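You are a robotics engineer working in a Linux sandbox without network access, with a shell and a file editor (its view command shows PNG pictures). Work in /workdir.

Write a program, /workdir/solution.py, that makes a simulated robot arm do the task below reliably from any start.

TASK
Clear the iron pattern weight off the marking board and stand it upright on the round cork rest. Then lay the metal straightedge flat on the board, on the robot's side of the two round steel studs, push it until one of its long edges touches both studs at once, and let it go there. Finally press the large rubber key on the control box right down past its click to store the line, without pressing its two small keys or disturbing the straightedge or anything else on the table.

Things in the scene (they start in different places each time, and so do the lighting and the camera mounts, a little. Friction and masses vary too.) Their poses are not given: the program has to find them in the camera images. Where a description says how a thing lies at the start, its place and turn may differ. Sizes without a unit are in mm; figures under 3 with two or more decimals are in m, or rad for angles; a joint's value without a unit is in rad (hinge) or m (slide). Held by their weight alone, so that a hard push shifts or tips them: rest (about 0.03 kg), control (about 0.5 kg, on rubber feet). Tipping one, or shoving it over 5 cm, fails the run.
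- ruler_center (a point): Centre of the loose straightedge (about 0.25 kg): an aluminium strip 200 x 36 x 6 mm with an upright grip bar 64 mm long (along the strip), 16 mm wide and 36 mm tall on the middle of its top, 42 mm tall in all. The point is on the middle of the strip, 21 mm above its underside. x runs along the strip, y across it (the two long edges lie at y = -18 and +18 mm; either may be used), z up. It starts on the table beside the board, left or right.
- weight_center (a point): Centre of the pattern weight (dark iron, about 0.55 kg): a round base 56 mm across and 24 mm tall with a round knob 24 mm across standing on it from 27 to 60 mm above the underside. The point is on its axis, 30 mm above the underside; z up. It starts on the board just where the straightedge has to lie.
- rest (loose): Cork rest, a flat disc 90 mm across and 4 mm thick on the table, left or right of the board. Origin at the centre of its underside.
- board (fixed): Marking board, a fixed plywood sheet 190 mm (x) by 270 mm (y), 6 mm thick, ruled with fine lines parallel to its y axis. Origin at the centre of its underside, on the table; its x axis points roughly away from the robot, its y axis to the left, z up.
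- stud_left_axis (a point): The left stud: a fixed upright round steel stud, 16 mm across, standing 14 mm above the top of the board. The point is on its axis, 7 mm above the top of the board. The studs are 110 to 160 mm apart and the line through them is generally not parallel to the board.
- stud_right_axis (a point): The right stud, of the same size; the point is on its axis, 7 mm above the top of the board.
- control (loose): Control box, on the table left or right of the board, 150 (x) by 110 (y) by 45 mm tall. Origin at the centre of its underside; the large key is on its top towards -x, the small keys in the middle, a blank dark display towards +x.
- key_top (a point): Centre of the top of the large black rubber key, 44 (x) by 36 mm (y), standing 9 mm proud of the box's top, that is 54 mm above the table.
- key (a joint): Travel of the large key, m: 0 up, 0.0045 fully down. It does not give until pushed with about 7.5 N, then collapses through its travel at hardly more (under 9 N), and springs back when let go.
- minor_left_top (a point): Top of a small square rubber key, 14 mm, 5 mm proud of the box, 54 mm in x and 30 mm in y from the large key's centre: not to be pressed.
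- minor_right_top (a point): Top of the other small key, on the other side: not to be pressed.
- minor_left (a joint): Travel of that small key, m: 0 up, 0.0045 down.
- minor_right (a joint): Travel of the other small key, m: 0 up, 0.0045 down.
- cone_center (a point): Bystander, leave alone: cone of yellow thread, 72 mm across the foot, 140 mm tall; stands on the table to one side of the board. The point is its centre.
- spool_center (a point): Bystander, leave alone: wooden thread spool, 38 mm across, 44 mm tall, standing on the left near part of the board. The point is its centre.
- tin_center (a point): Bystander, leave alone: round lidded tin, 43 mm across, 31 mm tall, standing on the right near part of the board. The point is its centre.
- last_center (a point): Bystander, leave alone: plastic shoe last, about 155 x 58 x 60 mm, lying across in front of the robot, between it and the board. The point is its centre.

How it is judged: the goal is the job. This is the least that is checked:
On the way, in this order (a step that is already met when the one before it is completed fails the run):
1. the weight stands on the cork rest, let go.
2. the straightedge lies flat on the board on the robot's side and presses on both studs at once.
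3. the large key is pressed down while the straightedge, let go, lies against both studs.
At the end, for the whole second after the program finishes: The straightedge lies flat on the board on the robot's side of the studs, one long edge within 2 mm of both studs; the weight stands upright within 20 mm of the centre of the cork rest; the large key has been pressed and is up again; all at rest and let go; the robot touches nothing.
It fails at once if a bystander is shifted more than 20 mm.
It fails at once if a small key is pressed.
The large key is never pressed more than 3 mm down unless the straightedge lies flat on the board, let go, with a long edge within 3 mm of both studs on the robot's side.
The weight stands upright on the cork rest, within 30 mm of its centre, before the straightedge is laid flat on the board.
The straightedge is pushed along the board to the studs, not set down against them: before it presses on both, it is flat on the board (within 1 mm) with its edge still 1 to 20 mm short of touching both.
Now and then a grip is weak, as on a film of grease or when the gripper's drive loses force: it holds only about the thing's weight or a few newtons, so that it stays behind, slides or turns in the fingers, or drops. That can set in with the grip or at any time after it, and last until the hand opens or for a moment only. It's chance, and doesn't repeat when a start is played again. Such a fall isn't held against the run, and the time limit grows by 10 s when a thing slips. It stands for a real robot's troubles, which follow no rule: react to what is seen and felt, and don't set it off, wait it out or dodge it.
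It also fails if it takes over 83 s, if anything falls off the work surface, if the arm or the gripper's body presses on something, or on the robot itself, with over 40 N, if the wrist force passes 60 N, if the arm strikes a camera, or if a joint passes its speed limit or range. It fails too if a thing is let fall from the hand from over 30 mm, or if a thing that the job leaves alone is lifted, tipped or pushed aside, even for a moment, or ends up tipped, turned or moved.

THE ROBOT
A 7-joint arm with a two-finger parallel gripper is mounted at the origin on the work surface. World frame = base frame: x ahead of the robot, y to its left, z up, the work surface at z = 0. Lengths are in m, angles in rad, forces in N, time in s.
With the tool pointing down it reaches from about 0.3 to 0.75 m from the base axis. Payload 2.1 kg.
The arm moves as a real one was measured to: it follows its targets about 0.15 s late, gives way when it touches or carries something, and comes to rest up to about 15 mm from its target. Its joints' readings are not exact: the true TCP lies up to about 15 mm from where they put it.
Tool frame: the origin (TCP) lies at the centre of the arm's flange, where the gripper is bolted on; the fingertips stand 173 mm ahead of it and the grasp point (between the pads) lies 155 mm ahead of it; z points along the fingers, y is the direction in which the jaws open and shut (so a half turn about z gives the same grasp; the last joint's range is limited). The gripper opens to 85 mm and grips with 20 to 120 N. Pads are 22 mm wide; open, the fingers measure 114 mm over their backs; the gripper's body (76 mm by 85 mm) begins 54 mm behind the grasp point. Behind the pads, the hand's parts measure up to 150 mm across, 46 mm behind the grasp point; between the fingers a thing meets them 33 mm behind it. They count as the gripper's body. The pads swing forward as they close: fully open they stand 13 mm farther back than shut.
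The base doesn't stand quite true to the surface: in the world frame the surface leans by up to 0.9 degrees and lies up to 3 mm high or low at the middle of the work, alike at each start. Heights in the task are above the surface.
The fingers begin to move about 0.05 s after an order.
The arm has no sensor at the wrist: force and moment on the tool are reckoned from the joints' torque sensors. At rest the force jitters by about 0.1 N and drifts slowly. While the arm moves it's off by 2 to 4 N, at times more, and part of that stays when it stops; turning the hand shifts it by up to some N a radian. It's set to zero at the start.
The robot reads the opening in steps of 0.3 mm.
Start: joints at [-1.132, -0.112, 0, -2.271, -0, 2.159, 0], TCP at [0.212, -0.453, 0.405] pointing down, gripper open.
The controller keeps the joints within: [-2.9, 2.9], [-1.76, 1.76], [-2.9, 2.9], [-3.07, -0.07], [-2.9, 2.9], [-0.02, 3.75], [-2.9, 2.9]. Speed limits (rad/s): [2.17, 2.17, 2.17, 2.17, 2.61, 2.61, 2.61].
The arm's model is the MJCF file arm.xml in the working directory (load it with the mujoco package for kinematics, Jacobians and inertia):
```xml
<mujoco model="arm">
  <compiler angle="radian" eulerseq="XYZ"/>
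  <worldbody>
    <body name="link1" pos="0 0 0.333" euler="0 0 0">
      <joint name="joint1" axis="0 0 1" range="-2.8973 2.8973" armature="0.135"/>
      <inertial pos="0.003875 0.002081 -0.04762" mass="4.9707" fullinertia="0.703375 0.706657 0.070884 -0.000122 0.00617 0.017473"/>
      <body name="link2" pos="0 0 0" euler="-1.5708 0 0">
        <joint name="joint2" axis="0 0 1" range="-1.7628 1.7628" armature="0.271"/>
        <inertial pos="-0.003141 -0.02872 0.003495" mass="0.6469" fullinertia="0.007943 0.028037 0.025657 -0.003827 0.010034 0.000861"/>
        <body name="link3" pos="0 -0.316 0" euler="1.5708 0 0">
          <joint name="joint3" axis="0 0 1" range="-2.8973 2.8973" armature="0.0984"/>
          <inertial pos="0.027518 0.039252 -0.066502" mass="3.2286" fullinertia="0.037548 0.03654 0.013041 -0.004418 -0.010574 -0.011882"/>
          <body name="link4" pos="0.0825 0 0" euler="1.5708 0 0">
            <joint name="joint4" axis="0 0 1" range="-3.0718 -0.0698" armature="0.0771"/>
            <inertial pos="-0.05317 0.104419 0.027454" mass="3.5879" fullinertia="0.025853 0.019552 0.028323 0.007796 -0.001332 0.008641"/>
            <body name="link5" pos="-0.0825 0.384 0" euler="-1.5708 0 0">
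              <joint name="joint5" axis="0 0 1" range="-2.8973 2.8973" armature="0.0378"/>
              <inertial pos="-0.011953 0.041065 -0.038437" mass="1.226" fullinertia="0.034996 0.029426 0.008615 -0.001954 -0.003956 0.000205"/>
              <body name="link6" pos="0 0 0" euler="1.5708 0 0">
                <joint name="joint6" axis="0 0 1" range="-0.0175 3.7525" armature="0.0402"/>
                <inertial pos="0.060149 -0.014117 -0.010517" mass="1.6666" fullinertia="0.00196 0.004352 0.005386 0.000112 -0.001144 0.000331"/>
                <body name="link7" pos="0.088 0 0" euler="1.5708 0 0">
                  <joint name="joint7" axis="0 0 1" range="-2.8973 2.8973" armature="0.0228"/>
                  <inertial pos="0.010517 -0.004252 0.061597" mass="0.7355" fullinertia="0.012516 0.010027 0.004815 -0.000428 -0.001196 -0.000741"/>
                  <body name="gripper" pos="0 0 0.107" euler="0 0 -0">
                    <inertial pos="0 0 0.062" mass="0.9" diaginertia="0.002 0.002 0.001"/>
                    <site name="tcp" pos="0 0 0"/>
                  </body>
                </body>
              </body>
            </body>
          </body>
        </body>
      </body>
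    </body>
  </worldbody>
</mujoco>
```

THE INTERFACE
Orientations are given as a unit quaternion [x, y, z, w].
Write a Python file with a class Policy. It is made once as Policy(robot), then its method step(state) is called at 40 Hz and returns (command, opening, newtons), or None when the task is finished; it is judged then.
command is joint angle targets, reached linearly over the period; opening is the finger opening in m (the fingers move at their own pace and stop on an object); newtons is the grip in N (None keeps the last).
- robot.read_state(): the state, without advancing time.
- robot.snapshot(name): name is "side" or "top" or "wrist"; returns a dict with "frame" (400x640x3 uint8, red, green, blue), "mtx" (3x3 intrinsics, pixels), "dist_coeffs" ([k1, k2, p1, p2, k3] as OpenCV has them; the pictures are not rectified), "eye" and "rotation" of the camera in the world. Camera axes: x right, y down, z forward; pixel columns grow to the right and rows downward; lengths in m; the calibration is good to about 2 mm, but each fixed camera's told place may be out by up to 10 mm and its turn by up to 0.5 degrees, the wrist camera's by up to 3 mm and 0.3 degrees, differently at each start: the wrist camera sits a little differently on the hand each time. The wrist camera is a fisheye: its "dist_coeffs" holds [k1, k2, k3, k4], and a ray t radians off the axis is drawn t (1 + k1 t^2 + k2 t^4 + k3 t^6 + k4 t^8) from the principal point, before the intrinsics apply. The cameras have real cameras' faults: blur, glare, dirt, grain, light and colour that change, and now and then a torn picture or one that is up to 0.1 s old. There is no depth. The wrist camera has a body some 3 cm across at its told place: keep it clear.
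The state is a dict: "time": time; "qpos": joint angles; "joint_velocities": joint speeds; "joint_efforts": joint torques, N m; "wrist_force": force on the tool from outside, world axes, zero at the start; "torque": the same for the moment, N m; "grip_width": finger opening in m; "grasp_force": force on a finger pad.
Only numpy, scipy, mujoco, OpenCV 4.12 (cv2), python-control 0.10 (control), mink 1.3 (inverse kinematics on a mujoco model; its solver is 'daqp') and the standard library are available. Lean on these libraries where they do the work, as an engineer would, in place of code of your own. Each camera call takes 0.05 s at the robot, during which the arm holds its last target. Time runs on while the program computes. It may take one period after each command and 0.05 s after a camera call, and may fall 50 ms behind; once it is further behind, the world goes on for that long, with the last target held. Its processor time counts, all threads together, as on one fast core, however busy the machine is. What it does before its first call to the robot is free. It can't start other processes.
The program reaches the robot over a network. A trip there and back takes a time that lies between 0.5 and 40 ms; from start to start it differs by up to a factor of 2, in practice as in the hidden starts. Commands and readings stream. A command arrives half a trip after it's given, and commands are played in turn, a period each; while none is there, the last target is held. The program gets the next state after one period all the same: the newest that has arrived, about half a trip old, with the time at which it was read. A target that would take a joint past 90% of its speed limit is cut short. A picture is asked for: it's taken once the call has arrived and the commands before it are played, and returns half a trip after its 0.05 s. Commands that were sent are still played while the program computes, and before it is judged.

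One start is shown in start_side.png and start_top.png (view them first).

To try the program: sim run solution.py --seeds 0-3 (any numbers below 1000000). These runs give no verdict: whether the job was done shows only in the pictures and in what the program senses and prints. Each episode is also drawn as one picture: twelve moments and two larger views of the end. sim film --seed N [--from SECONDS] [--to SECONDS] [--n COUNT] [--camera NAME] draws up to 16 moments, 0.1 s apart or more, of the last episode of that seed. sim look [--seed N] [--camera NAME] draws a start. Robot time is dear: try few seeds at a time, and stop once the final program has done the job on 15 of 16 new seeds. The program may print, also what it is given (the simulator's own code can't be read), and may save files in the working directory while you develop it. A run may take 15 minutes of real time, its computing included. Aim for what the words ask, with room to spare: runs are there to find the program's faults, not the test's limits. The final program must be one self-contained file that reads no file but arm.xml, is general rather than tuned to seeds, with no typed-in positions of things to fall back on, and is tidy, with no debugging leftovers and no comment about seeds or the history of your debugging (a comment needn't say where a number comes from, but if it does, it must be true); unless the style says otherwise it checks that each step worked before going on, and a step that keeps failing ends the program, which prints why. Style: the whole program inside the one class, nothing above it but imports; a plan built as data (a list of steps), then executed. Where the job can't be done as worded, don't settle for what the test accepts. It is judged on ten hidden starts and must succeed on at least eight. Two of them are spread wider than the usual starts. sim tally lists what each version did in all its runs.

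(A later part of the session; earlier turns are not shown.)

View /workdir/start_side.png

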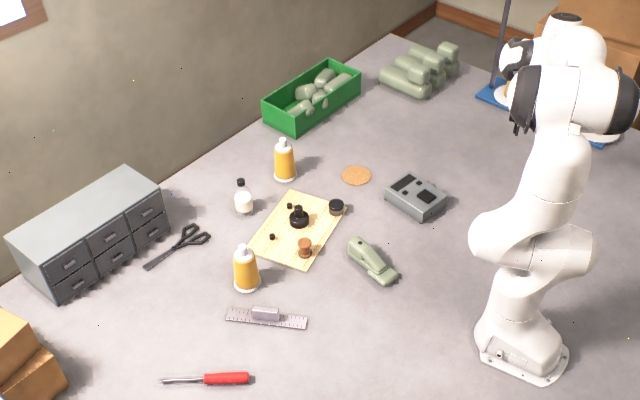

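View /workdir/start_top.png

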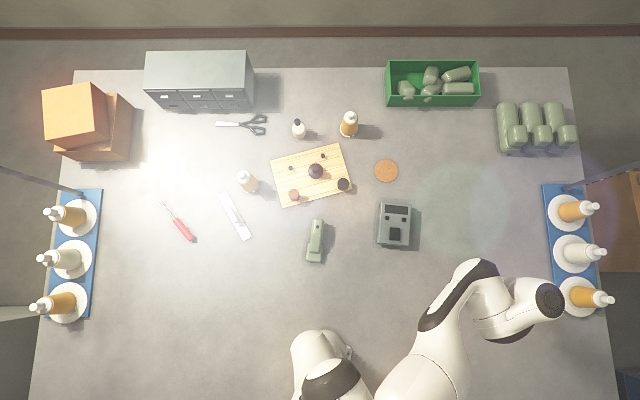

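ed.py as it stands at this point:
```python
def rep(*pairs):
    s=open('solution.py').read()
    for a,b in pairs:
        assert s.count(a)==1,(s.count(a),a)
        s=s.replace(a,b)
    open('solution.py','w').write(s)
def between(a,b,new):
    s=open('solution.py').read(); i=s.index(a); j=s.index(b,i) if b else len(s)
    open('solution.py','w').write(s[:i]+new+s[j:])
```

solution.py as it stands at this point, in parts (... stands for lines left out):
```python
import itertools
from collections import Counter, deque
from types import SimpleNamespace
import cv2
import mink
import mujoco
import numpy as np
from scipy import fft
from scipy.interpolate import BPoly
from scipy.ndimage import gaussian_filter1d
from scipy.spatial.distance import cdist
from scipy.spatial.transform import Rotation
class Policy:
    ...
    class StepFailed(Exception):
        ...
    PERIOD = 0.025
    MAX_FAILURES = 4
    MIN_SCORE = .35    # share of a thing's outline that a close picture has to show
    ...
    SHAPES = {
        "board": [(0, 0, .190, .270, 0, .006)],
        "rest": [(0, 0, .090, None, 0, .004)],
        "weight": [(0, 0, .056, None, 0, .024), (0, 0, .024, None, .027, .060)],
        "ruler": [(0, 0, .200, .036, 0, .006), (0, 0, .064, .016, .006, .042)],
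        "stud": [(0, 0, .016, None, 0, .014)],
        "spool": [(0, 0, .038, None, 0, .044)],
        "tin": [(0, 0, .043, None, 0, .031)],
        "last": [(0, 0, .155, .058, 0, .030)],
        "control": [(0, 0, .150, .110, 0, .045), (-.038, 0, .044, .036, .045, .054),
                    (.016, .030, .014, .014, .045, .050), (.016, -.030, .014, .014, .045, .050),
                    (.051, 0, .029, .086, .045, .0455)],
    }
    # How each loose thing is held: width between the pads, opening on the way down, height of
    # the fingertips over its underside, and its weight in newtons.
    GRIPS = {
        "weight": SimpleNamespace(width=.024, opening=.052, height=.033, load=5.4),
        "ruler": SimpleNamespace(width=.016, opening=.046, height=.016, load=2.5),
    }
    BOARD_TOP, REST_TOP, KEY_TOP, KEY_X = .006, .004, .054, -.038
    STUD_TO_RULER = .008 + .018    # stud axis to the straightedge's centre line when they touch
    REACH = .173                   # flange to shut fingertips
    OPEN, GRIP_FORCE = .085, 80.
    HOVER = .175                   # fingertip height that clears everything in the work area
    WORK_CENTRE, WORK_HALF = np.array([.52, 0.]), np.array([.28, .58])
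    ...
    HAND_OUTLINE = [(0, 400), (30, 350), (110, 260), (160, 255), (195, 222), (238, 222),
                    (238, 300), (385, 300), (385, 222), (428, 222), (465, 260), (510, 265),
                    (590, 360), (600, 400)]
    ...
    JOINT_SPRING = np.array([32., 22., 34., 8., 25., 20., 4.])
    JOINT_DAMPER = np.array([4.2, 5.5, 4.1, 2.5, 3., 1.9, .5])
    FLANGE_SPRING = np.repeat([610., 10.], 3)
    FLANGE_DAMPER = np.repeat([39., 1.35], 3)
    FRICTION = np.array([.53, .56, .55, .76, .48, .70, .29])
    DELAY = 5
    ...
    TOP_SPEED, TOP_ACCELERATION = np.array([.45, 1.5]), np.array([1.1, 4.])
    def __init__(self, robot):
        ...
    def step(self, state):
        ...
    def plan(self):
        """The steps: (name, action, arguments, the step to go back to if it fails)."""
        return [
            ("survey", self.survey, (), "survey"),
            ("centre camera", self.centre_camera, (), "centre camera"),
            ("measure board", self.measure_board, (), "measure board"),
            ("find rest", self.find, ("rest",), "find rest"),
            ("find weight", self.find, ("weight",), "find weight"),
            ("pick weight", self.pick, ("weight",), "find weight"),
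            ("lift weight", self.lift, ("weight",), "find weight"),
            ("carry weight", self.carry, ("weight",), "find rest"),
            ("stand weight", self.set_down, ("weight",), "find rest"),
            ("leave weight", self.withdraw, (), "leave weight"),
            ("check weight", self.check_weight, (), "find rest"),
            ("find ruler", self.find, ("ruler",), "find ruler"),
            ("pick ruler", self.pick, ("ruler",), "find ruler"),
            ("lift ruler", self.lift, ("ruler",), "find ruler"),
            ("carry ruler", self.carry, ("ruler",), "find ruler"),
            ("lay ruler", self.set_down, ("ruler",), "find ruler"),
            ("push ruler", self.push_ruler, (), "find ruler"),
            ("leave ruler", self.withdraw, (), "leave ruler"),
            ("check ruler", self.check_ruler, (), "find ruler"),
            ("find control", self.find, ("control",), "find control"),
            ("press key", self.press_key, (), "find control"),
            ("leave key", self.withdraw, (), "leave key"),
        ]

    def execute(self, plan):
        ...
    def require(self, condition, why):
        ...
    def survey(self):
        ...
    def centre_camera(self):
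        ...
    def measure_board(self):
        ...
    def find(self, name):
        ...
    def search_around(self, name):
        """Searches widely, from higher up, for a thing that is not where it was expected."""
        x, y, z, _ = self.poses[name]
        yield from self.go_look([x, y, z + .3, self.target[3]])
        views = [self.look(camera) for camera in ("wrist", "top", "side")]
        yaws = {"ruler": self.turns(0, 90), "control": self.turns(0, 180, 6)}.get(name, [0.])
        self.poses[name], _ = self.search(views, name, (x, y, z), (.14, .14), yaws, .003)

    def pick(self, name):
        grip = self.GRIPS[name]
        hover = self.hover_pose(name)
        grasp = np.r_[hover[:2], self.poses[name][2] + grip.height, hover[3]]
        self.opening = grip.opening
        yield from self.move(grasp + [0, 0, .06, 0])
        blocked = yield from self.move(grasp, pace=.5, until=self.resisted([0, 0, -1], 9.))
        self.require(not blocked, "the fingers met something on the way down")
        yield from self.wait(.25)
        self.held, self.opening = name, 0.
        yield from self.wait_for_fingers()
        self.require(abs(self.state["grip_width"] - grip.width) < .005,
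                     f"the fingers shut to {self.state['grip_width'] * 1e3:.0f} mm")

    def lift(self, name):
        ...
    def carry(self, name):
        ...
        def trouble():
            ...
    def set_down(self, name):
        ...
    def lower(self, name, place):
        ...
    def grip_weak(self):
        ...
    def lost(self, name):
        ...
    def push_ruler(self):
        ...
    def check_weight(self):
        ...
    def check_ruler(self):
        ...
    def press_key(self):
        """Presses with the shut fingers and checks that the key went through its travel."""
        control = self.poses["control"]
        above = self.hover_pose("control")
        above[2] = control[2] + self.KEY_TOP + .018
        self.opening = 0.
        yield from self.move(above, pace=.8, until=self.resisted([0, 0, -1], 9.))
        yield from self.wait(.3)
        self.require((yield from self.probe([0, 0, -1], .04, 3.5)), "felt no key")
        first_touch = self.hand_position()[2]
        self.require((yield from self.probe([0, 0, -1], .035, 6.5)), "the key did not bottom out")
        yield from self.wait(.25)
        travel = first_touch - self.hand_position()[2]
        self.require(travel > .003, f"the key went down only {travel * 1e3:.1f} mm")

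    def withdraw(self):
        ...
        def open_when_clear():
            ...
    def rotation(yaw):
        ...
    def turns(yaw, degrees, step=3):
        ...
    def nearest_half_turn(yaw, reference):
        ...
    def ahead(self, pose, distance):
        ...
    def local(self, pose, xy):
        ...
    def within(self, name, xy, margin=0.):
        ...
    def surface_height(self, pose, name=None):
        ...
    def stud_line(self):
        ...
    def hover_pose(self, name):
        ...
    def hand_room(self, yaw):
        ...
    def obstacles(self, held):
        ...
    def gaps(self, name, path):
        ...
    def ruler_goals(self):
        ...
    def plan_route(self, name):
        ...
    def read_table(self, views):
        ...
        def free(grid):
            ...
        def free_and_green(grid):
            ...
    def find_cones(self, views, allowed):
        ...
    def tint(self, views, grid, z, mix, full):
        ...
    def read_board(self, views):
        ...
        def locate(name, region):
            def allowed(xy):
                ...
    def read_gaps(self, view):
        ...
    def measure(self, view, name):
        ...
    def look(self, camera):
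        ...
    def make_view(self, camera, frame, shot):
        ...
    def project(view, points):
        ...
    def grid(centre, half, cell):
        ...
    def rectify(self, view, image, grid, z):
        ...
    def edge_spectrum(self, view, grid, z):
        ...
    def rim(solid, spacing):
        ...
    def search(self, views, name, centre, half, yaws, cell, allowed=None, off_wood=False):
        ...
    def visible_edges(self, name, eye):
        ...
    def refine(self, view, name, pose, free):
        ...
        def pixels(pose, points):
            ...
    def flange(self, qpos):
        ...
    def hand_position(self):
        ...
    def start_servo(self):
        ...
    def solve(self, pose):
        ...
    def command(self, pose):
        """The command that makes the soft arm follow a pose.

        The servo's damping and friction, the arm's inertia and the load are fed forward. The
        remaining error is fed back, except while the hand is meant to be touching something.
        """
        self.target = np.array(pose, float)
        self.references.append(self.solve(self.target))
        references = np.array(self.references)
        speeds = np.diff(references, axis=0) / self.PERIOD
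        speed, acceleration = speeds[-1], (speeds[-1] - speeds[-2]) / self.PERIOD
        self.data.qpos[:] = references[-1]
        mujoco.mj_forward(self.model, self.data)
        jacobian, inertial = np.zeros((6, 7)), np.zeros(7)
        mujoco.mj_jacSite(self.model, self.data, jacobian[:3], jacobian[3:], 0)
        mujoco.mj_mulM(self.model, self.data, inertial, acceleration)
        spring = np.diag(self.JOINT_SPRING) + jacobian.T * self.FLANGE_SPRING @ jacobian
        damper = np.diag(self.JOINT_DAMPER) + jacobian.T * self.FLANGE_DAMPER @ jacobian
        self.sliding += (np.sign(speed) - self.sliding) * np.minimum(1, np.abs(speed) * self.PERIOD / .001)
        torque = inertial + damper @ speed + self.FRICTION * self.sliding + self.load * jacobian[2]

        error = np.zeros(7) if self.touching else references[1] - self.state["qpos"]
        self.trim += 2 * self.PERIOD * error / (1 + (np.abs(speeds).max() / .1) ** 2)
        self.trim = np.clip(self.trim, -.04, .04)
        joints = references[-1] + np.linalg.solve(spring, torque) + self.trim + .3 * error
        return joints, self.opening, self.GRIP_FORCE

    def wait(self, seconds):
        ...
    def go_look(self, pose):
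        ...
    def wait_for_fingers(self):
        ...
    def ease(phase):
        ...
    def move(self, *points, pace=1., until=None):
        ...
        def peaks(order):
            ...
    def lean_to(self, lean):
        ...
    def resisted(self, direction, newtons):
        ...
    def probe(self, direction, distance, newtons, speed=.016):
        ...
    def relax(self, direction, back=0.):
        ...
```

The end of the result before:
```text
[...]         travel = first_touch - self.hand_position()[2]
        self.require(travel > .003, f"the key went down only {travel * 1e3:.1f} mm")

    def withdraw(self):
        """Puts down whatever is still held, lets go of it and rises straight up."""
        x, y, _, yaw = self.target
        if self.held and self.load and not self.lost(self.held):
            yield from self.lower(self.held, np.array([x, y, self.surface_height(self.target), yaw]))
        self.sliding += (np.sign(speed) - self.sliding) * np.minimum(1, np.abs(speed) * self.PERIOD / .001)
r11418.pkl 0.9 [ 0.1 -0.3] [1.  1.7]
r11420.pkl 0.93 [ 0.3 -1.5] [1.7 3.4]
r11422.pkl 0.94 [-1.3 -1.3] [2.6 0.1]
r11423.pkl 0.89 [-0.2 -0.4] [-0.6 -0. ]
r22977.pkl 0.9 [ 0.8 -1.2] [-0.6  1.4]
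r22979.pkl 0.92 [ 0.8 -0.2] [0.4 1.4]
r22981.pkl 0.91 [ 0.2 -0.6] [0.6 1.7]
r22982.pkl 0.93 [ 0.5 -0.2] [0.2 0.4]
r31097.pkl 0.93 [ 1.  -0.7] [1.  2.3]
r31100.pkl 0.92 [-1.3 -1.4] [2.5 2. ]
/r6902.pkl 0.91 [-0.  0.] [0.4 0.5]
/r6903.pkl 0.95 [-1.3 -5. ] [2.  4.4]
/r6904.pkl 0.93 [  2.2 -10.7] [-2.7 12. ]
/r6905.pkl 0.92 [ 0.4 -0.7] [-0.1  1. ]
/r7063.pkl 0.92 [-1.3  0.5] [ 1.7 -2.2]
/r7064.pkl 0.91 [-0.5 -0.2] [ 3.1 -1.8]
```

```bash
cd /workdir; cat > e7.py <<'E'
from ed import *
rep(('.035, 6.5)','.035, 8.)'),
('''        "last": [(0, 0, .155, .058, 0, .030)],''','''        "last": [(0, 0, .155, .058, 0, .030)],    # its outline at half its height'''),
('''        self.sliding += (np.sign(speed) - self.sliding) * np.minimum(1, np.abs(speed) * self.PERIOD / .001)
''','''        reversal = np.minimum(1, np.abs(speed) * self.PERIOD / .001)
        self.sliding += (np.sign(speed) - self.sliding) * reversal
'''),
('''        opening''' if False else '''    def pick(self, name):
''','''    def pick(self, name):
        """Comes down around a thing and grips it."""
'''))
E
python e7.py; sed -n 328,800p solution.py; python - <<'E'
import pickle,glob,numpy as np
from solution import Policy
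for f in sorted(glob.glob('/workdir/d/r*.pkl')):
    L,V,_=pickle.load(open(f,'rb')); x=[v for v in V if v['step']=='check ruler'][0]; p=Policy(None); p.poses=x['poses']; v=p.make_view('wrist',x['frame'],x['shot']); o=[]
    for n in('spool','tin'):
        r=p.poses[n].copy()
        try: p.measure(v,n) if 0 else None; q=p.refine(v,n,p.search([v],n,r[:3],(.02,.02),[0.],.001)[0],'xy')[0]; o.append(round(float(np.hypot(*(q-r)[:2]))*1e3,1))
        except Exception as e: o.append(None)
    print(f[-10:],o)
E
```

```bash
cd /workdir; sim run solution.py --seeds 100-107
```

```text
        """Puts down whatever is still held, lets go of it and rises straight up."""
        x, y, _, yaw = self.target
        if self.held and self.load and not self.lost(self.held):
            yield from self.lower(self.held, np.array([x, y, self.surface_height(self.target), yaw]))
        if self.held:
            self.held, self.load, self.opening = None, 0., self.GRIPS[self.held].opening
            yield from self.wait(.3)
        clear = max(self.target[2], self.surface_height(self.target) + self.HOVER)

        def open_when_clear():
            if self.target[2] > clear - .1:
                self.opening, self.touching = self.OPEN, False

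        yield from self.move([*self.target[:2], clear, yaw], until=open_when_clear)
        if self.lean.any():
            yield from self.lean_to(np.zeros(3))

    # ------------------------------------------------------------------ geometry of the job

    @staticmethod
    def rotation(yaw):
        return np.array([[np.cos(yaw), -np.sin(yaw)], [np.sin(yaw), np.cos(yaw)]])

    @staticmethod
    def turns(yaw, degrees, step=3):
        return yaw + np.radians(np.arange(-degrees, degrees + 1, step))

    @staticmethod
    def nearest_half_turn(yaw, reference):
        return yaw - np.pi * np.round((yaw - reference) / np.pi)

    def ahead(self, pose, distance):
        return pose[:2] + self.rotation(pose[3])[:, 0] * distance

    def local(self, pose, xy):
        return (xy - pose[:2]) @ self.rotation(pose[3])

    def within(self, name, xy, margin=0.):
        """Whether points lie over a thing's footprint."""
        _, _, length, width, _, _ = self.SHAPES[name][0]
        local = self.local(self.poses[name], xy)
        if width is None:
            return np.linalg.norm(local, axis=-1) < length / 2 + margin
        return np.all(np.abs(local) < np.array([length, width]) / 2 + margin, axis=-1)

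    def surface_height(self, pose, name=None):
        """Height of the board, the rest or the table under a pose, or under the named thing."""
        height = self.poses["board"][2] if "board" in self.poses else 0.
        for surface, top in (("board", self.BOARD_TOP), ("rest", self.REST_TOP)):
            if surface != name and surface in self.poses and self.within(surface, pose[:2], .005):
                return height + top
        return height

    def stud_line(self):
        """The point midway between the studs, and the line's normal away from the robot."""
        left, right = (stud[:2] for stud in self.studs)
        along = (left - right) / np.linalg.norm(left - right)
        return (left + right) / 2, np.array([along[1], -along[0]])

    def hover_pose(self, name):
        """The hand's pose over a thing, turned as it will be when it works on it."""
        x, y, _, yaw = pose = self.poses[name]
        z = self.surface_height(pose, name) + self.HOVER
        bearing = np.arctan2(y, x)
        if name == "control":
            return np.r_[self.ahead(pose, self.KEY_X), z + .025, self.nearest_half_turn(yaw, bearing)]
        if name == "ruler":
            yaw = self.nearest_half_turn(yaw, np.clip(self.target[3], bearing - .3, bearing + .3))
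        elif name == "weight":
            yaw = max(self.turns(bearing, 90, 10),
                      key=lambda turn: min(self.hand_room(turn), .025) - .002 * abs(turn - bearing))
        else:
            yaw = bearing
        return np.array([x, y, z, yaw])

    def hand_room(self, yaw):
        """Least room around the hand at a turn, where it takes the weight and where it leaves it."""
        jaws = np.outer([-1, 1], self.rotation(yaw)[:, 1])
        room = []
        for place in ("weight", "rest"):
            for x, y, radius, top in self.obstacles("weight"):
                spread, half_width = (.045, .025) if top > .1 else (.033, .014)    # knuckles, fingers
                parts = self.poses[place][:2] + spread * jaws
                if top > .03:
                    room.append(np.linalg.norm(parts - (x, y), axis=1).min() - radius - half_width)
        return min(room)

    def obstacles(self, held):
        """Upright cylinders (x, y, radius, height over the table) around the other things.

        Those around things that are known only from the survey are drawn generously.
        """
        found = [(*cone, .036, .140) for cone in self.cones]
        found += [(*stud[:2], .008, .020) for stud in self.studs]
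        found += [(*self.poses["spool"][:2], .019, .050), (*self.poses["tin"][:2], .022, .037)]
        found += [(*self.ahead(self.poses["control"], d), .080, .054) for d in (-.035, .035)]
        found += [(*self.ahead(self.poses["last"], d), .045, .060) for d in (-.05, 0, .05)]
        if held == "ruler":
            found.append((*self.poses["weight"][:2], .028, .064))
        else:
            found += [(*self.ahead(self.poses["ruler"], d), .035, .042) for d in (-.02, .02)]
        return np.array(found)

    def gaps(self, name, path):
        """Gaps in plan between a held thing, at each pose of a path, and each obstacle."""
        obstacles = self.obstacles(name)
        offsets, radius = (np.linspace(-.087, .087, 9), .022) if name == "ruler" else (np.zeros(1), .028)
        axes = np.stack([np.cos(path[..., 3]), np.sin(path[..., 3])], axis=-1)
        body = path[..., None, :2] + axes[..., None, :] * offsets[:, None]
        distances = cdist(body.reshape(-1, 2), obstacles[:, :2]).reshape(*body.shape[:-1], -1)
        return distances.min(axis=-2) - obstacles[:, 2] - radius

    def ruler_goals(self):
        """Poses, a half turn apart, a little short of the studs and clear of the spool and tin."""
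        middle, towards = self.stud_line()
        room = min((middle - self.poses[name][:2]) @ towards - self.SHAPES[name][0][2] / 2
                   for name in ("spool", "tin")) - self.STUD_TO_RULER - .018
        centre = middle - towards * (self.STUD_TO_RULER + np.clip(room / 2, .006, .012))
        yaw = np.arctan2(towards[1], towards[0])
        return [np.r_[centre, self.poses["board"][2] + self.BOARD_TOP, yaw + side * np.pi / 2]
                for side in (-1, 1)]

    def plan_route(self, name):
        """Chooses a level curve to the goal that keeps off the cones and passes over little else.

        Returns its control points, the height for the thing's underside, and the goal.
        """
        start, rest = self.target, self.poses["rest"]
        goals = self.ruler_goals() if name == "ruler" else [
            np.r_[rest[:2], rest[2] + self.REST_TOP, start[3]]]
        shifts = np.linspace(-.18, .18, 9 if name == "ruler" else 25)
        shares = (-.4, 0, .4) if name == "ruler" else (0,)
        routes = np.array([[start, (start + goal) / 2 + [dx, dy, 0, share * (goal[3] - start[3])], goal]
                           for goal, dx, dy, share in itertools.product(goals, shifts, shifts, shares)])
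        paths = BPoly(routes.swapaxes(0, 1)[:, None], [0, 1])(np.linspace(0, 1, 25)).swapaxes(0, 1)
        obstacles, gaps = self.obstacles(name), self.gaps(name, paths)
        tall = obstacles[:, 3] > .1
        hand_gaps = np.linalg.norm(paths[:, :, None, :2] - obstacles[tall, :2], axis=-1) - .09
        cone_gaps = np.minimum(gaps[..., tall], hand_gaps).min(axis=2, initial=1.)
        reach = np.linalg.norm(paths[..., :2], axis=-1)
        # A route has to clear whatever it comes close to, unless it is as close at either end.
        closest = np.minimum(.015, gaps[:, [0, -1]].min(axis=1) - .002).clip(.005)
        tops = np.max((gaps.min(axis=1) < closest) * obstacles[:, 3] * ~tall, axis=1, initial=.018)
        costs = (np.linalg.norm(np.diff(paths[..., :2], axis=1), axis=-1).sum(axis=1)
                 + 6 * tops + .05 * np.abs(routes[:, 2, 3] - start[3])
                 + 15 * np.mean(np.clip(.015 - gaps, 0, .03) @ (obstacles[:, 3] / .05), axis=1)
                 + 50 * np.clip(.035 - cone_gaps, 0, None).max(axis=1)
                 + 50 * np.clip(np.abs(reach - .53) - .22, 0, None).max(axis=1))
        best = costs.argmin()
        margin = .018 if name == "ruler" else .014
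        return routes[best], self.poses["board"][2] + tops[best] + margin, routes[best, 2].copy()

    # ------------------------------------------------------------------ reading the scene

    def read_table(self, views):
        found = []

        def free(grid):
            return ~np.any([self.within(name, grid, .02) for name in found], axis=0)

        def free_and_green(grid):
            return free(grid) * (.4 + .6 * self.tint(views, grid, .03, (-.5, 1, -.5), .05))

        for name, yaws, allowed in (("board", self.turns(0, 45), None),
                                    ("control", self.turns(0, 180, 6), free),
                                    ("rest", [0.], free),
                                    ("ruler", self.turns(0, 90), free),
                                    ("last", self.turns(0, 90, 9), free_and_green)):
            self.poses[name], score = self.search(views, name, (*self.WORK_CENTRE, 0.),
                                                  self.WORK_HALF, yaws, .003, allowed)
            self.require(score > .25 or name == "last", f"the {name} is not in sight")
            found.append(name)
        self.cones = self.find_cones(views, free)

    def find_cones(self, views, allowed):
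        """Places where the cameras see yellow at every height of a thread cone."""
        grid = self.grid(self.WORK_CENTRE + [.1, 0], self.WORK_HALF + .1, .008)
        yellow = np.mean([self.tint(views, grid, z, (1, 0, -1), .4) for z in (.03, .06, .09)], axis=0)
        score = cv2.blur(yellow, (5, 5)) * allowed(grid)
        cones = []
        while score.max() > .65:
            peak = grid[np.unravel_index(score.argmax(), score.shape)]
            near = np.linalg.norm(grid - peak, axis=-1) < .08
            cones.append(grid[near & (score > .9 * score.max())].mean(axis=0))
            score[near] = 0
        return cones

    def tint(self, views, grid, z, mix, full):
        """How much more of a mix of red, green and blue than the table each place has, 0 to 1."""
        layers = []
        for view in views:
            layer, seen = self.rectify(view, view.colour, grid, z)
            tint = layer @ mix / (layer.mean(axis=-1) + 5)
            layers.append(np.where(seen, np.clip((tint - np.median(tint[seen])) / full, 0, 1), .6))
        return np.mean(layers, axis=0)

    def read_board(self, views):
        """Measures each thing on the board in the view that shows it best."""
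        self.measure(views[-1], "board")
        board = self.poses["board"]
        top = (*board[:2], board[2] + self.BOARD_TOP)
        taken = []

        def locate(name, region):
            def allowed(xy):
                mask = self.within("board", xy) & region(*np.moveaxis(self.local(board, xy), -1, 0))
                for centre, radius in taken:
                    mask &= np.linalg.norm(xy - centre, axis=-1) > radius + self.SHAPES[name][0][2] / 2
                return mask

            finds = [(view, *self.search([view], name, top, (.16, .17), [0.], .0015, allowed,
                                         off_wood=name != "spool")) for view in views]
            view, pose, score = max(finds, key=lambda find: find[2])
            self.require(score > self.MIN_SCORE, f"the {name} is not seen on the board")
            pose, _ = self.refine(view, name, pose, "xy")
            taken.append((pose[:2], self.SHAPES[name][0][2] / 2 - .003))
            return pose

        self.poses["weight"] = locate("weight", lambda x, y: abs(y) < .11)
        self.poses["tin"] = locate("tin", lambda x, y: (x < 0) & (y < 0))
        self.poses["spool"] = locate("spool", lambda x, y: (x < 0) & (y > 0))
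        first = locate("stud", lambda x, y: (x > -.04) & (x < .088) & (abs(y) < .127))
        x0, y0 = self.local(board, first[:2])
        second = locate("stud", lambda x, y: (abs(np.hypot(x - x0, y - y0) - .135) < .031)
                        & (abs(x - x0) < .08) & (x < .088) & (abs(y) < .127))
        self.studs = sorted([first, second], key=lambda stud: -self.local(board, stud[:2])[1])

    def read_gaps(self, view):
        """Gaps between the straightedge's far edge and each stud, all measured in one picture."""
        self.measure(view, "ruler")
        ruler = self.poses["ruler"]
        _, towards = self.stud_line()
        across = self.rotation(ruler[3])[:, 1]
        across *= np.sign(across @ towards)
        gaps = []
        for stud in self.studs:
            pose, score = self.search([view], "stud", (*stud[:2], ruler[2]), (.012, .012), [0.], .001)
            self.require(score > .2, "a stud is not in sight")
            pose, _ = self.refine(view, "stud", pose, "xy")
            gaps.append((pose - ruler)[:2] @ across - self.STUD_TO_RULER)
        return np.array(gaps)

    def measure(self, view, name):
        """Measures a thing that lies near its expected pose in a close wrist picture."""
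        pose = self.poses[name]
        if name != "board":
            pose[2] = self.surface_height(pose, name)
        is_round = self.SHAPES[name][0][3] is None
        yaws = [0.] if is_round else self.turns(pose[3], 12, 2)
        pose, score = self.search([view], name, pose[:3], (.045, .045), yaws, .002)
        self.require(score > self.MIN_SCORE, f"the {name} is not where it was expected")
        free = {"weight": "xy", "rest": "xy", "ruler": "xyr"}.get(name, "xyzr")
        # The straightedge's tick marks can pass for its ends, so its fit starts from three places.
        starts = [np.r_[self.ahead(pose, distance), pose[2:]]
                  for distance in ((-.009, 0, .009) if name == "ruler" else (0,))]
        fits = [self.refine(view, name, start, free) for start in starts]
        self.poses[name], _ = max(fits, key=lambda fit: fit[1])

    # ------------------------------------------------------------------ vision

    def look(self, camera):
        """The median of three pictures, which drops a torn one and some of the grain."""
        shots = [self.robot.snapshot(camera) for _ in range(3)]
        a, b, c = (shot["frame"] for shot in shots)
        frame = np.maximum(np.minimum(a, b), np.minimum(np.maximum(a, b), c))
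        view = self.make_view(camera, frame, shots[1])
        if camera == "wrist":
            view.hand_axes = self.rotation(self.target[3])
            view.eye[:2] += view.hand_axes @ self.camera_shift
        return view

    def make_view(self, camera, frame, shot):
        colour = cv2.GaussianBlur(frame.astype(np.float32), (0, 0), .7)
        seen = np.zeros(frame.shape[:2], np.uint8)
        seen[4:-4, 4:-4] = 1
        if camera == "wrist":
            cv2.fillPoly(seen, [np.array(self.HAND_OUTLINE)], 0)
        return SimpleNamespace(
            colour=colour, log=np.log(colour + 5 + .2 * float(np.median(frame[::8, ::8]))),
            seen=seen, lens=cv2.fisheye if camera == "wrist" else cv2, mtx=shot["mtx"],
            dist=np.asarray(shot["dist_coeffs"], float), eye=np.array(shot["eye"]),
            axes=Rotation.from_quat(shot["rotation"]).as_matrix())

    @staticmethod
    def project(view, points):
        rays = (points.reshape(-1, 1, 3) - view.eye) @ view.axes
        rays[..., 2] = np.maximum(rays[..., 2], 1e-3)
        pixels, _ = view.lens.projectPoints(rays, np.zeros(3), np.zeros(3), view.mtx, view.dist)
        return pixels.reshape(*points.shape[:-1], 2)

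    @staticmethod
    def grid(centre, half, cell):
        sizes = [8 * fft.next_fast_len(int(np.ceil(h / cell / 4))) for h in half]
        axes = [c + (np.arange(n) - (n - 1) / 2) * cell for c, n in zip(centre, sizes)]
        return np.stack(np.meshgrid(*axes, indexing="ij"), axis=-1)

    def rectify(self, view, image, grid, z):
        """The image as it falls on a level grid at height z, and where that is in sight."""
        coarse = cv2.resize(grid, None, fx=.25, fy=.25, interpolation=cv2.INTER_AREA)
        pixels = self.project(view, np.dstack([coarse, np.full(coarse.shape[:2], z)]))
        pixels = cv2.resize(pixels.astype(np.float32), grid.shape[1::-1])
        seen = cv2.remap(view.seen, pixels, None, cv2.INTER_NEAREST) > 0
        return cv2.remap(image, pixels, None, cv2.INTER_LINEAR, None, cv2.BORDER_REPLICATE), seen

    def edge_spectrum(self, view, grid, z):
        """Spectrum of the edges at height z: unit numbers whose phase is twice their direction."""
        layer, seen = self.rectify(view, view.log, grid, z)
        gradient = cv2.Sobel(layer, -1, 0, 1) + 1j * cv2.Sobel(layer, -1, 1, 0)
        doubled = (gradient * gradient) @ np.ones(3, np.float32)
        energy = np.abs(doubled)
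        self.require(seen.any(), "the place is out of the camera's sight")
        floor = 6 * np.median(energy[::3, ::3]) + .02
        return fft.fft2(doubled * seen / (energy + floor))

    @staticmethod
    def rim(solid, spacing):
        """Points along a solid's outline, and their outward normals."""
        x, y, length, width, _, _ = solid
        if width is None:
            angles = np.linspace(0, 2 * np.pi, max(24, int(np.pi * length / spacing)), endpoint=False)
            normals = np.c_[np.cos(angles), np.sin(angles)]
            return (x, y) + normals * length / 2, normals
        points, normals = [], []
        half = np.array([length, width]) / 2
        for normal in np.array([[1, 0], [-1, 0], [0, 1], [0, -1]]):
            side = half * np.abs(normal[::-1])
            count = max(3, int(2 * side.max() / spacing))
            points += [normal * half + side * (2 * (i + .5) / count - 1) for i in range(count)]
            normals += [normal] * count
        return (x, y) + np.array(points), np.array(normals, float)

    def search(self, views, name, centre, half, yaws, cell, allowed=None, off_wood=False):
        """Correlates a thing's top outlines with the views' edges. Returns (pose, score).

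        The score is the share of the outlines that is seen, times allowed(place). With off_wood,
        it is also cut where a place has the colour of the plywood.
        """
        shape = self.SHAPES[name]
        radius = np.hypot(shape[0][2], shape[0][3] or 0) / 2
        grid = self.grid(centre[:2], np.add(half, radius + 4 * cell), cell)
        mask = np.all(np.abs(grid - centre[:2]) <= half, axis=-1).astype(np.float32)
        if allowed is not None:
            mask *= allowed(grid)
        if off_wood:
            layer, seen = self.rectify(views[0], views[0].colour, grid, centre[2] + shape[0][5])
            wood = layer[..., 0] - layer[..., 2]
            wood /= max(np.median(wood[seen & self.within("board", grid)]), 5.)
            mask *= 1 - .7 * np.clip(cv2.GaussianBlur(wood, (0, 0), .3 * radius / cell), 0, 1)
        levels = {}
        for solid in shape:
            levels.setdefault(round(solid[5] / .002) * .002, []).append(self.rim(solid, cell))
        levels = {z: [np.vstack(part) for part in zip(*rims)] for z, rims in levels.items()}
        count = sum(len(points) for points, _ in levels.values())
        spectra = [[self.edge_spectrum(view, grid, centre[2] + z) for z in levels] for view in views]
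        # Different cameras place a thing up to about 12 mm to either side of where it is.
        slack = np.ones((2 * int(.012 / cell) + 1,) * 2, np.uint8)
        best = None, -np.inf
        for yaw in yaws:
            templates = []
            for points, normals in levels.values():
                template = np.zeros(grid.shape[:2], np.complex64)
                cells = np.round(points @ self.rotation(yaw).T / cell).astype(int)
                np.add.at(template, tuple(cells.T), (normals @ [1, 1j] * np.exp(1j * yaw)) ** 2)
                templates.append(fft.fft2(template).conj())
            scores = [fft.ifft2(sum(s * t for s, t in zip(spectrum, templates))).real / count
                      for spectrum in spectra]
            if len(views) > 1:
                scores = [.9 * cv2.dilate(score, slack) + .1 * score for score in scores]
            score = sum(scores) / len(views) * mask
            peak = np.unravel_index(score.argmax(), score.shape)
            if score[peak] > best[1]:
                best = np.r_[grid[peak], centre[2], yaw], score[peak]
        return best

    def visible_edges(self, name, eye):
        """The level edges of a thing that an eye, given in the thing's frame, sees as outlines."""
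        shape = self.SHAPES[name]
        edges = []
        for solid in shape:
            points, normals = self.rim(solid, .003)
            facing = np.sum((eye[:2] - points) * normals, axis=1) > 0
            points = np.c_[points, np.where(facing, solid[4], solid[5])]
            clear = np.ones(len(points), bool)
            for x, y, length, width, bottom, top in (other for other in shape if other is not solid):
                for z in np.linspace(bottom, top, 6):
                    share = (z - points[:, 2:]) / (eye[2] - points[:, 2:])
                    offset = points[:, :2] + share * (eye[:2] - points[:, :2]) - (x, y)
                    inside = (np.linalg.norm(offset, axis=1) < length / 2 if width is None
                              else np.all(np.abs(offset) < (length / 2, width / 2), axis=1))
                    clear &= ~(inside & (share[:, 0] > 1e-6))
            edges.append((points[clear], normals[clear]))
        return [np.vstack(part) for part in zip(*edges)]

    def refine(self, view, name, pose, free):
        """Fits the coordinates named in free (r for yaw) so that the outlines lie on edges.

        Returns the pose and the mean strength of those edges.
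        """
        eye = np.r_[self.local(pose, view.eye[:2]), view.eye[2] - pose[2]]
        points, normals = self.visible_edges(name, eye)
        tangents = np.c_[-normals[:, 1], normals[:, 0], np.zeros(len(normals))]
        size = max(self.SHAPES[name][0][2:4], key=lambda side: side or 0)
        # Height changes along the line of sight, which keeps the outline centred in the picture.
        sight = (view.eye - pose[:3]) / (view.eye[2] - pose[2])
        moves = {"x": [1, 0, 0, 0], "y": [0, 1, 0, 0], "z": [*(sight * .4 / size), 0],
                 "r": [0, 0, 0, 2 / size]}
        moves = np.array([moves[axis] for axis in free])
        trials = np.array(list(itertools.product(range(-2, 3), repeat=len(free))))
        offsets = np.arange(-60, 61) * .2

        def pixels(pose, points):
            world = np.c_[points[:, :2] @ self.rotation(pose[3]).T, points[:, 2]] + pose[:3]
            return self.project(view, world)

        for stride in (.0014, .0012, .0007, .0003, .00012):
            at = pixels(pose, points)
            along = pixels(pose, points + 1e-3 * tangents) - at
            across = along[:, ::-1] * [1, -1] / np.linalg.norm(along, axis=1, keepdims=True)
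            samples = (at[:, None] + across[:, None] * offsets[:, None]).astype(np.float32)
            profiles = cv2.remap(view.colour, samples, None, cv2.INTER_CUBIC)
            seen = cv2.remap(view.seen, samples, None, cv2.INTER_NEAREST).all(axis=1)
            self.require(seen.mean() > .4, f"too little of the {name} is in sight")
            slopes = np.linalg.norm(gaussian_filter1d(profiles, 2.5, axis=1, order=1), axis=2)
            strength = np.sqrt(slopes) * seen[:, None]
            shifts = np.array([np.sum((pixels(pose + stride * move, points) - at) * across, axis=1)
                               for move in moves])
            index = np.clip(trials @ shifts / .2 + 60, 0, 119.9)
            rows, low = np.arange(len(points)), index.astype(int)
            scores = np.sum(strength[rows, low] + (index - low) * np.diff(strength)[rows, low], axis=1)
            pose = pose + stride * trials[scores.argmax()] @ moves
        return pose, scores.max() / seen.sum()

    # ------------------------------------------------------------------ motion

    def flange(self, qpos):
        self.data.qpos[:] = qpos
        mujoco.mj_kinematics(self.model, self.data)
        return self.data.site_xpos[0].copy(), self.data.site_xmat[0].reshape(3, 3).copy()

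    def hand_position(self):
        position, axes = self.flange(self.state["qpos"])
        return position + self.REACH * axes[:, 2]

    def start_servo(self):
        qpos = np.array(self.state["qpos"])
        self.lean = np.zeros(3)
        self.ik.update(qpos)
        self.posture_task.set_target(np.zeros(7))
        _, axes = self.flange(qpos)
        self.target = np.r_[self.hand_position(), np.arctan2(axes[1, 0], axes[0, 0])]
        self.references = deque([self.solve(self.target)] * (self.DELAY + 2), maxlen=self.DELAY + 2)
        self.sliding, self.trim = np.zeros(7), np.zeros(7)

    def solve(self, pose):
        turn = mink.SO3.exp(self.lean) @ mink.SO3.from_rpy_radians(np.pi, 0, pose[3])
        flange = pose[:3] - self.REACH * turn.as_matrix()[:, 2]
        self.flange_task.set_target(mink.SE3.from_rotation_and_translation(turn, flange))
        for _ in range(2):
            change = mink.solve_ik(self.ik, [self.flange_task, self.posture_task], 1., "daqp",
                                   damping=1e-6, limits=self.limits)
            self.ik.integrate_inplace(change, 1.)
        return self.ik.q

    def command(self, pose):
        """The command that makes the soft arm follow a pose.

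        The servo's damping and friction, the arm's inertia and the load are fed forward. The
        remaining error is fed back, except while the hand is meant to be touching something.
        """
        self.target = np.array(pose, float)
        self.references.append(self.solve(self.target))
        references = np.array(self.references)
        speeds = np.diff(references, axis=0) / self.PERIOD
r11418.pkl [None, 0.6]
r11420.pkl [2.4, 0.8]
r11422.pkl [21.2, 0.4]
r11423.pkl [1.1, 0.7]
r22977.pkl [0.3, 0.3]
r22979.pkl [1.2, 1.0]
r22981.pkl [22.9, 0.7]
r22982.pkl [None, 0.7]
r31097.pkl [1.1, None]
r31100.pkl [None, 0.7]
/r6902.pkl [19.4, 0.9]
/r6903.pkl [0.5, 1.0]
/r6904.pkl [None, 0.7]
/r6905.pkl [0.5, 0.5]
/r7063.pkl [15.2, 4.5]
/r7064.pkl [5.7, 6.4]
```

```text
seed 100: ran (56.45 s, 1.38 s of it while the program computed)
  peaks (forces smoothed over 0.04 s; joint_speed as a share of its limit): {'wrist_N': 16.65, 'joint_speed': 0.58}
  printed:
    29.0 s: 'lift ruler' failed: the grip gave way
    55.1 s: all steps done and checked
seed 101: ran (47.86 s, 1.34 s of it while the program computed)
  peaks (forces smoothed over 0.04 s; joint_speed as a share of its limit): {'wrist_N': 16.02, 'joint_speed': 0.58}
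  printed:
    46.5 s: all steps done and checked
seed 102: ran (47.47 s, 1.25 s of it while the program computed)
  peaks (forces smoothed over 0.04 s; joint_speed as a share of its limit): {'wrist_N': 15.59, 'joint_speed': 0.58}
  printed:
    46.1 s: all steps done and checked
seed 103: ran (49.46 s, 1.24 s of it while the program computed)
  peaks (forces smoothed over 0.04 s; joint_speed as a share of its limit): {'wrist_N': 15.69, 'joint_speed': 0.61}
  printed:
    48.1 s: all steps done and checked
seed 104: ran (49.28 s, 1.44 s of it while the program computed)
  peaks (forces smoothed over 0.04 s; joint_speed as a share of its limit): {'wrist_N': 15.26, 'joint_speed': 0.58}
  printed:
    48.0 s: all steps done and checked
seed 105: ran (47.02 s, 1.44 s of it while the program computed)
  peaks (forces smoothed over 0.04 s; joint_speed as a share of its limit): {'wrist_N': 15.47, 'joint_speed': 0.58}
  printed:
    45.7 s: all steps done and checked
seed 106: ran (48.61 s, 1.42 s of it while the program computed)
  peaks (forces smoothed over 0.04 s; joint_speed as a share of its limit): {'wrist_N': 16.1, 'joint_speed': 0.58}
  printed:
    47.3 s: all steps done and checked
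seed 107: ran (46.78 s, 1.44 s of it while the program computed)
  peaks (forces smoothed over 0.04 s; joint_speed as a share of its limit): {'wrist_N': 14.65, 'joint_speed': 0.58}
  printed:
    45.4 s: all steps done and checked
seed 100 drawn, picture: /workdir/pics/film_29_100.png
seed 101 drawn, picture: /workdir/pics/film_29_101.png
seed 102 drawn, picture: /workdir/pics/film_29_102.png
seed 103 drawn, picture: /workdir/pics/film_29_103.png
seed 104 drawn, picture: /workdir/pics/film_29_104.png
seed 105 drawn, picture: /workdir/pics/film_29_105.png
seed 106 drawn, picture: /workdir/pics/film_29_106.png
seed 107 drawn, picture: /workdir/pics/film_29_107.png
8 run
```

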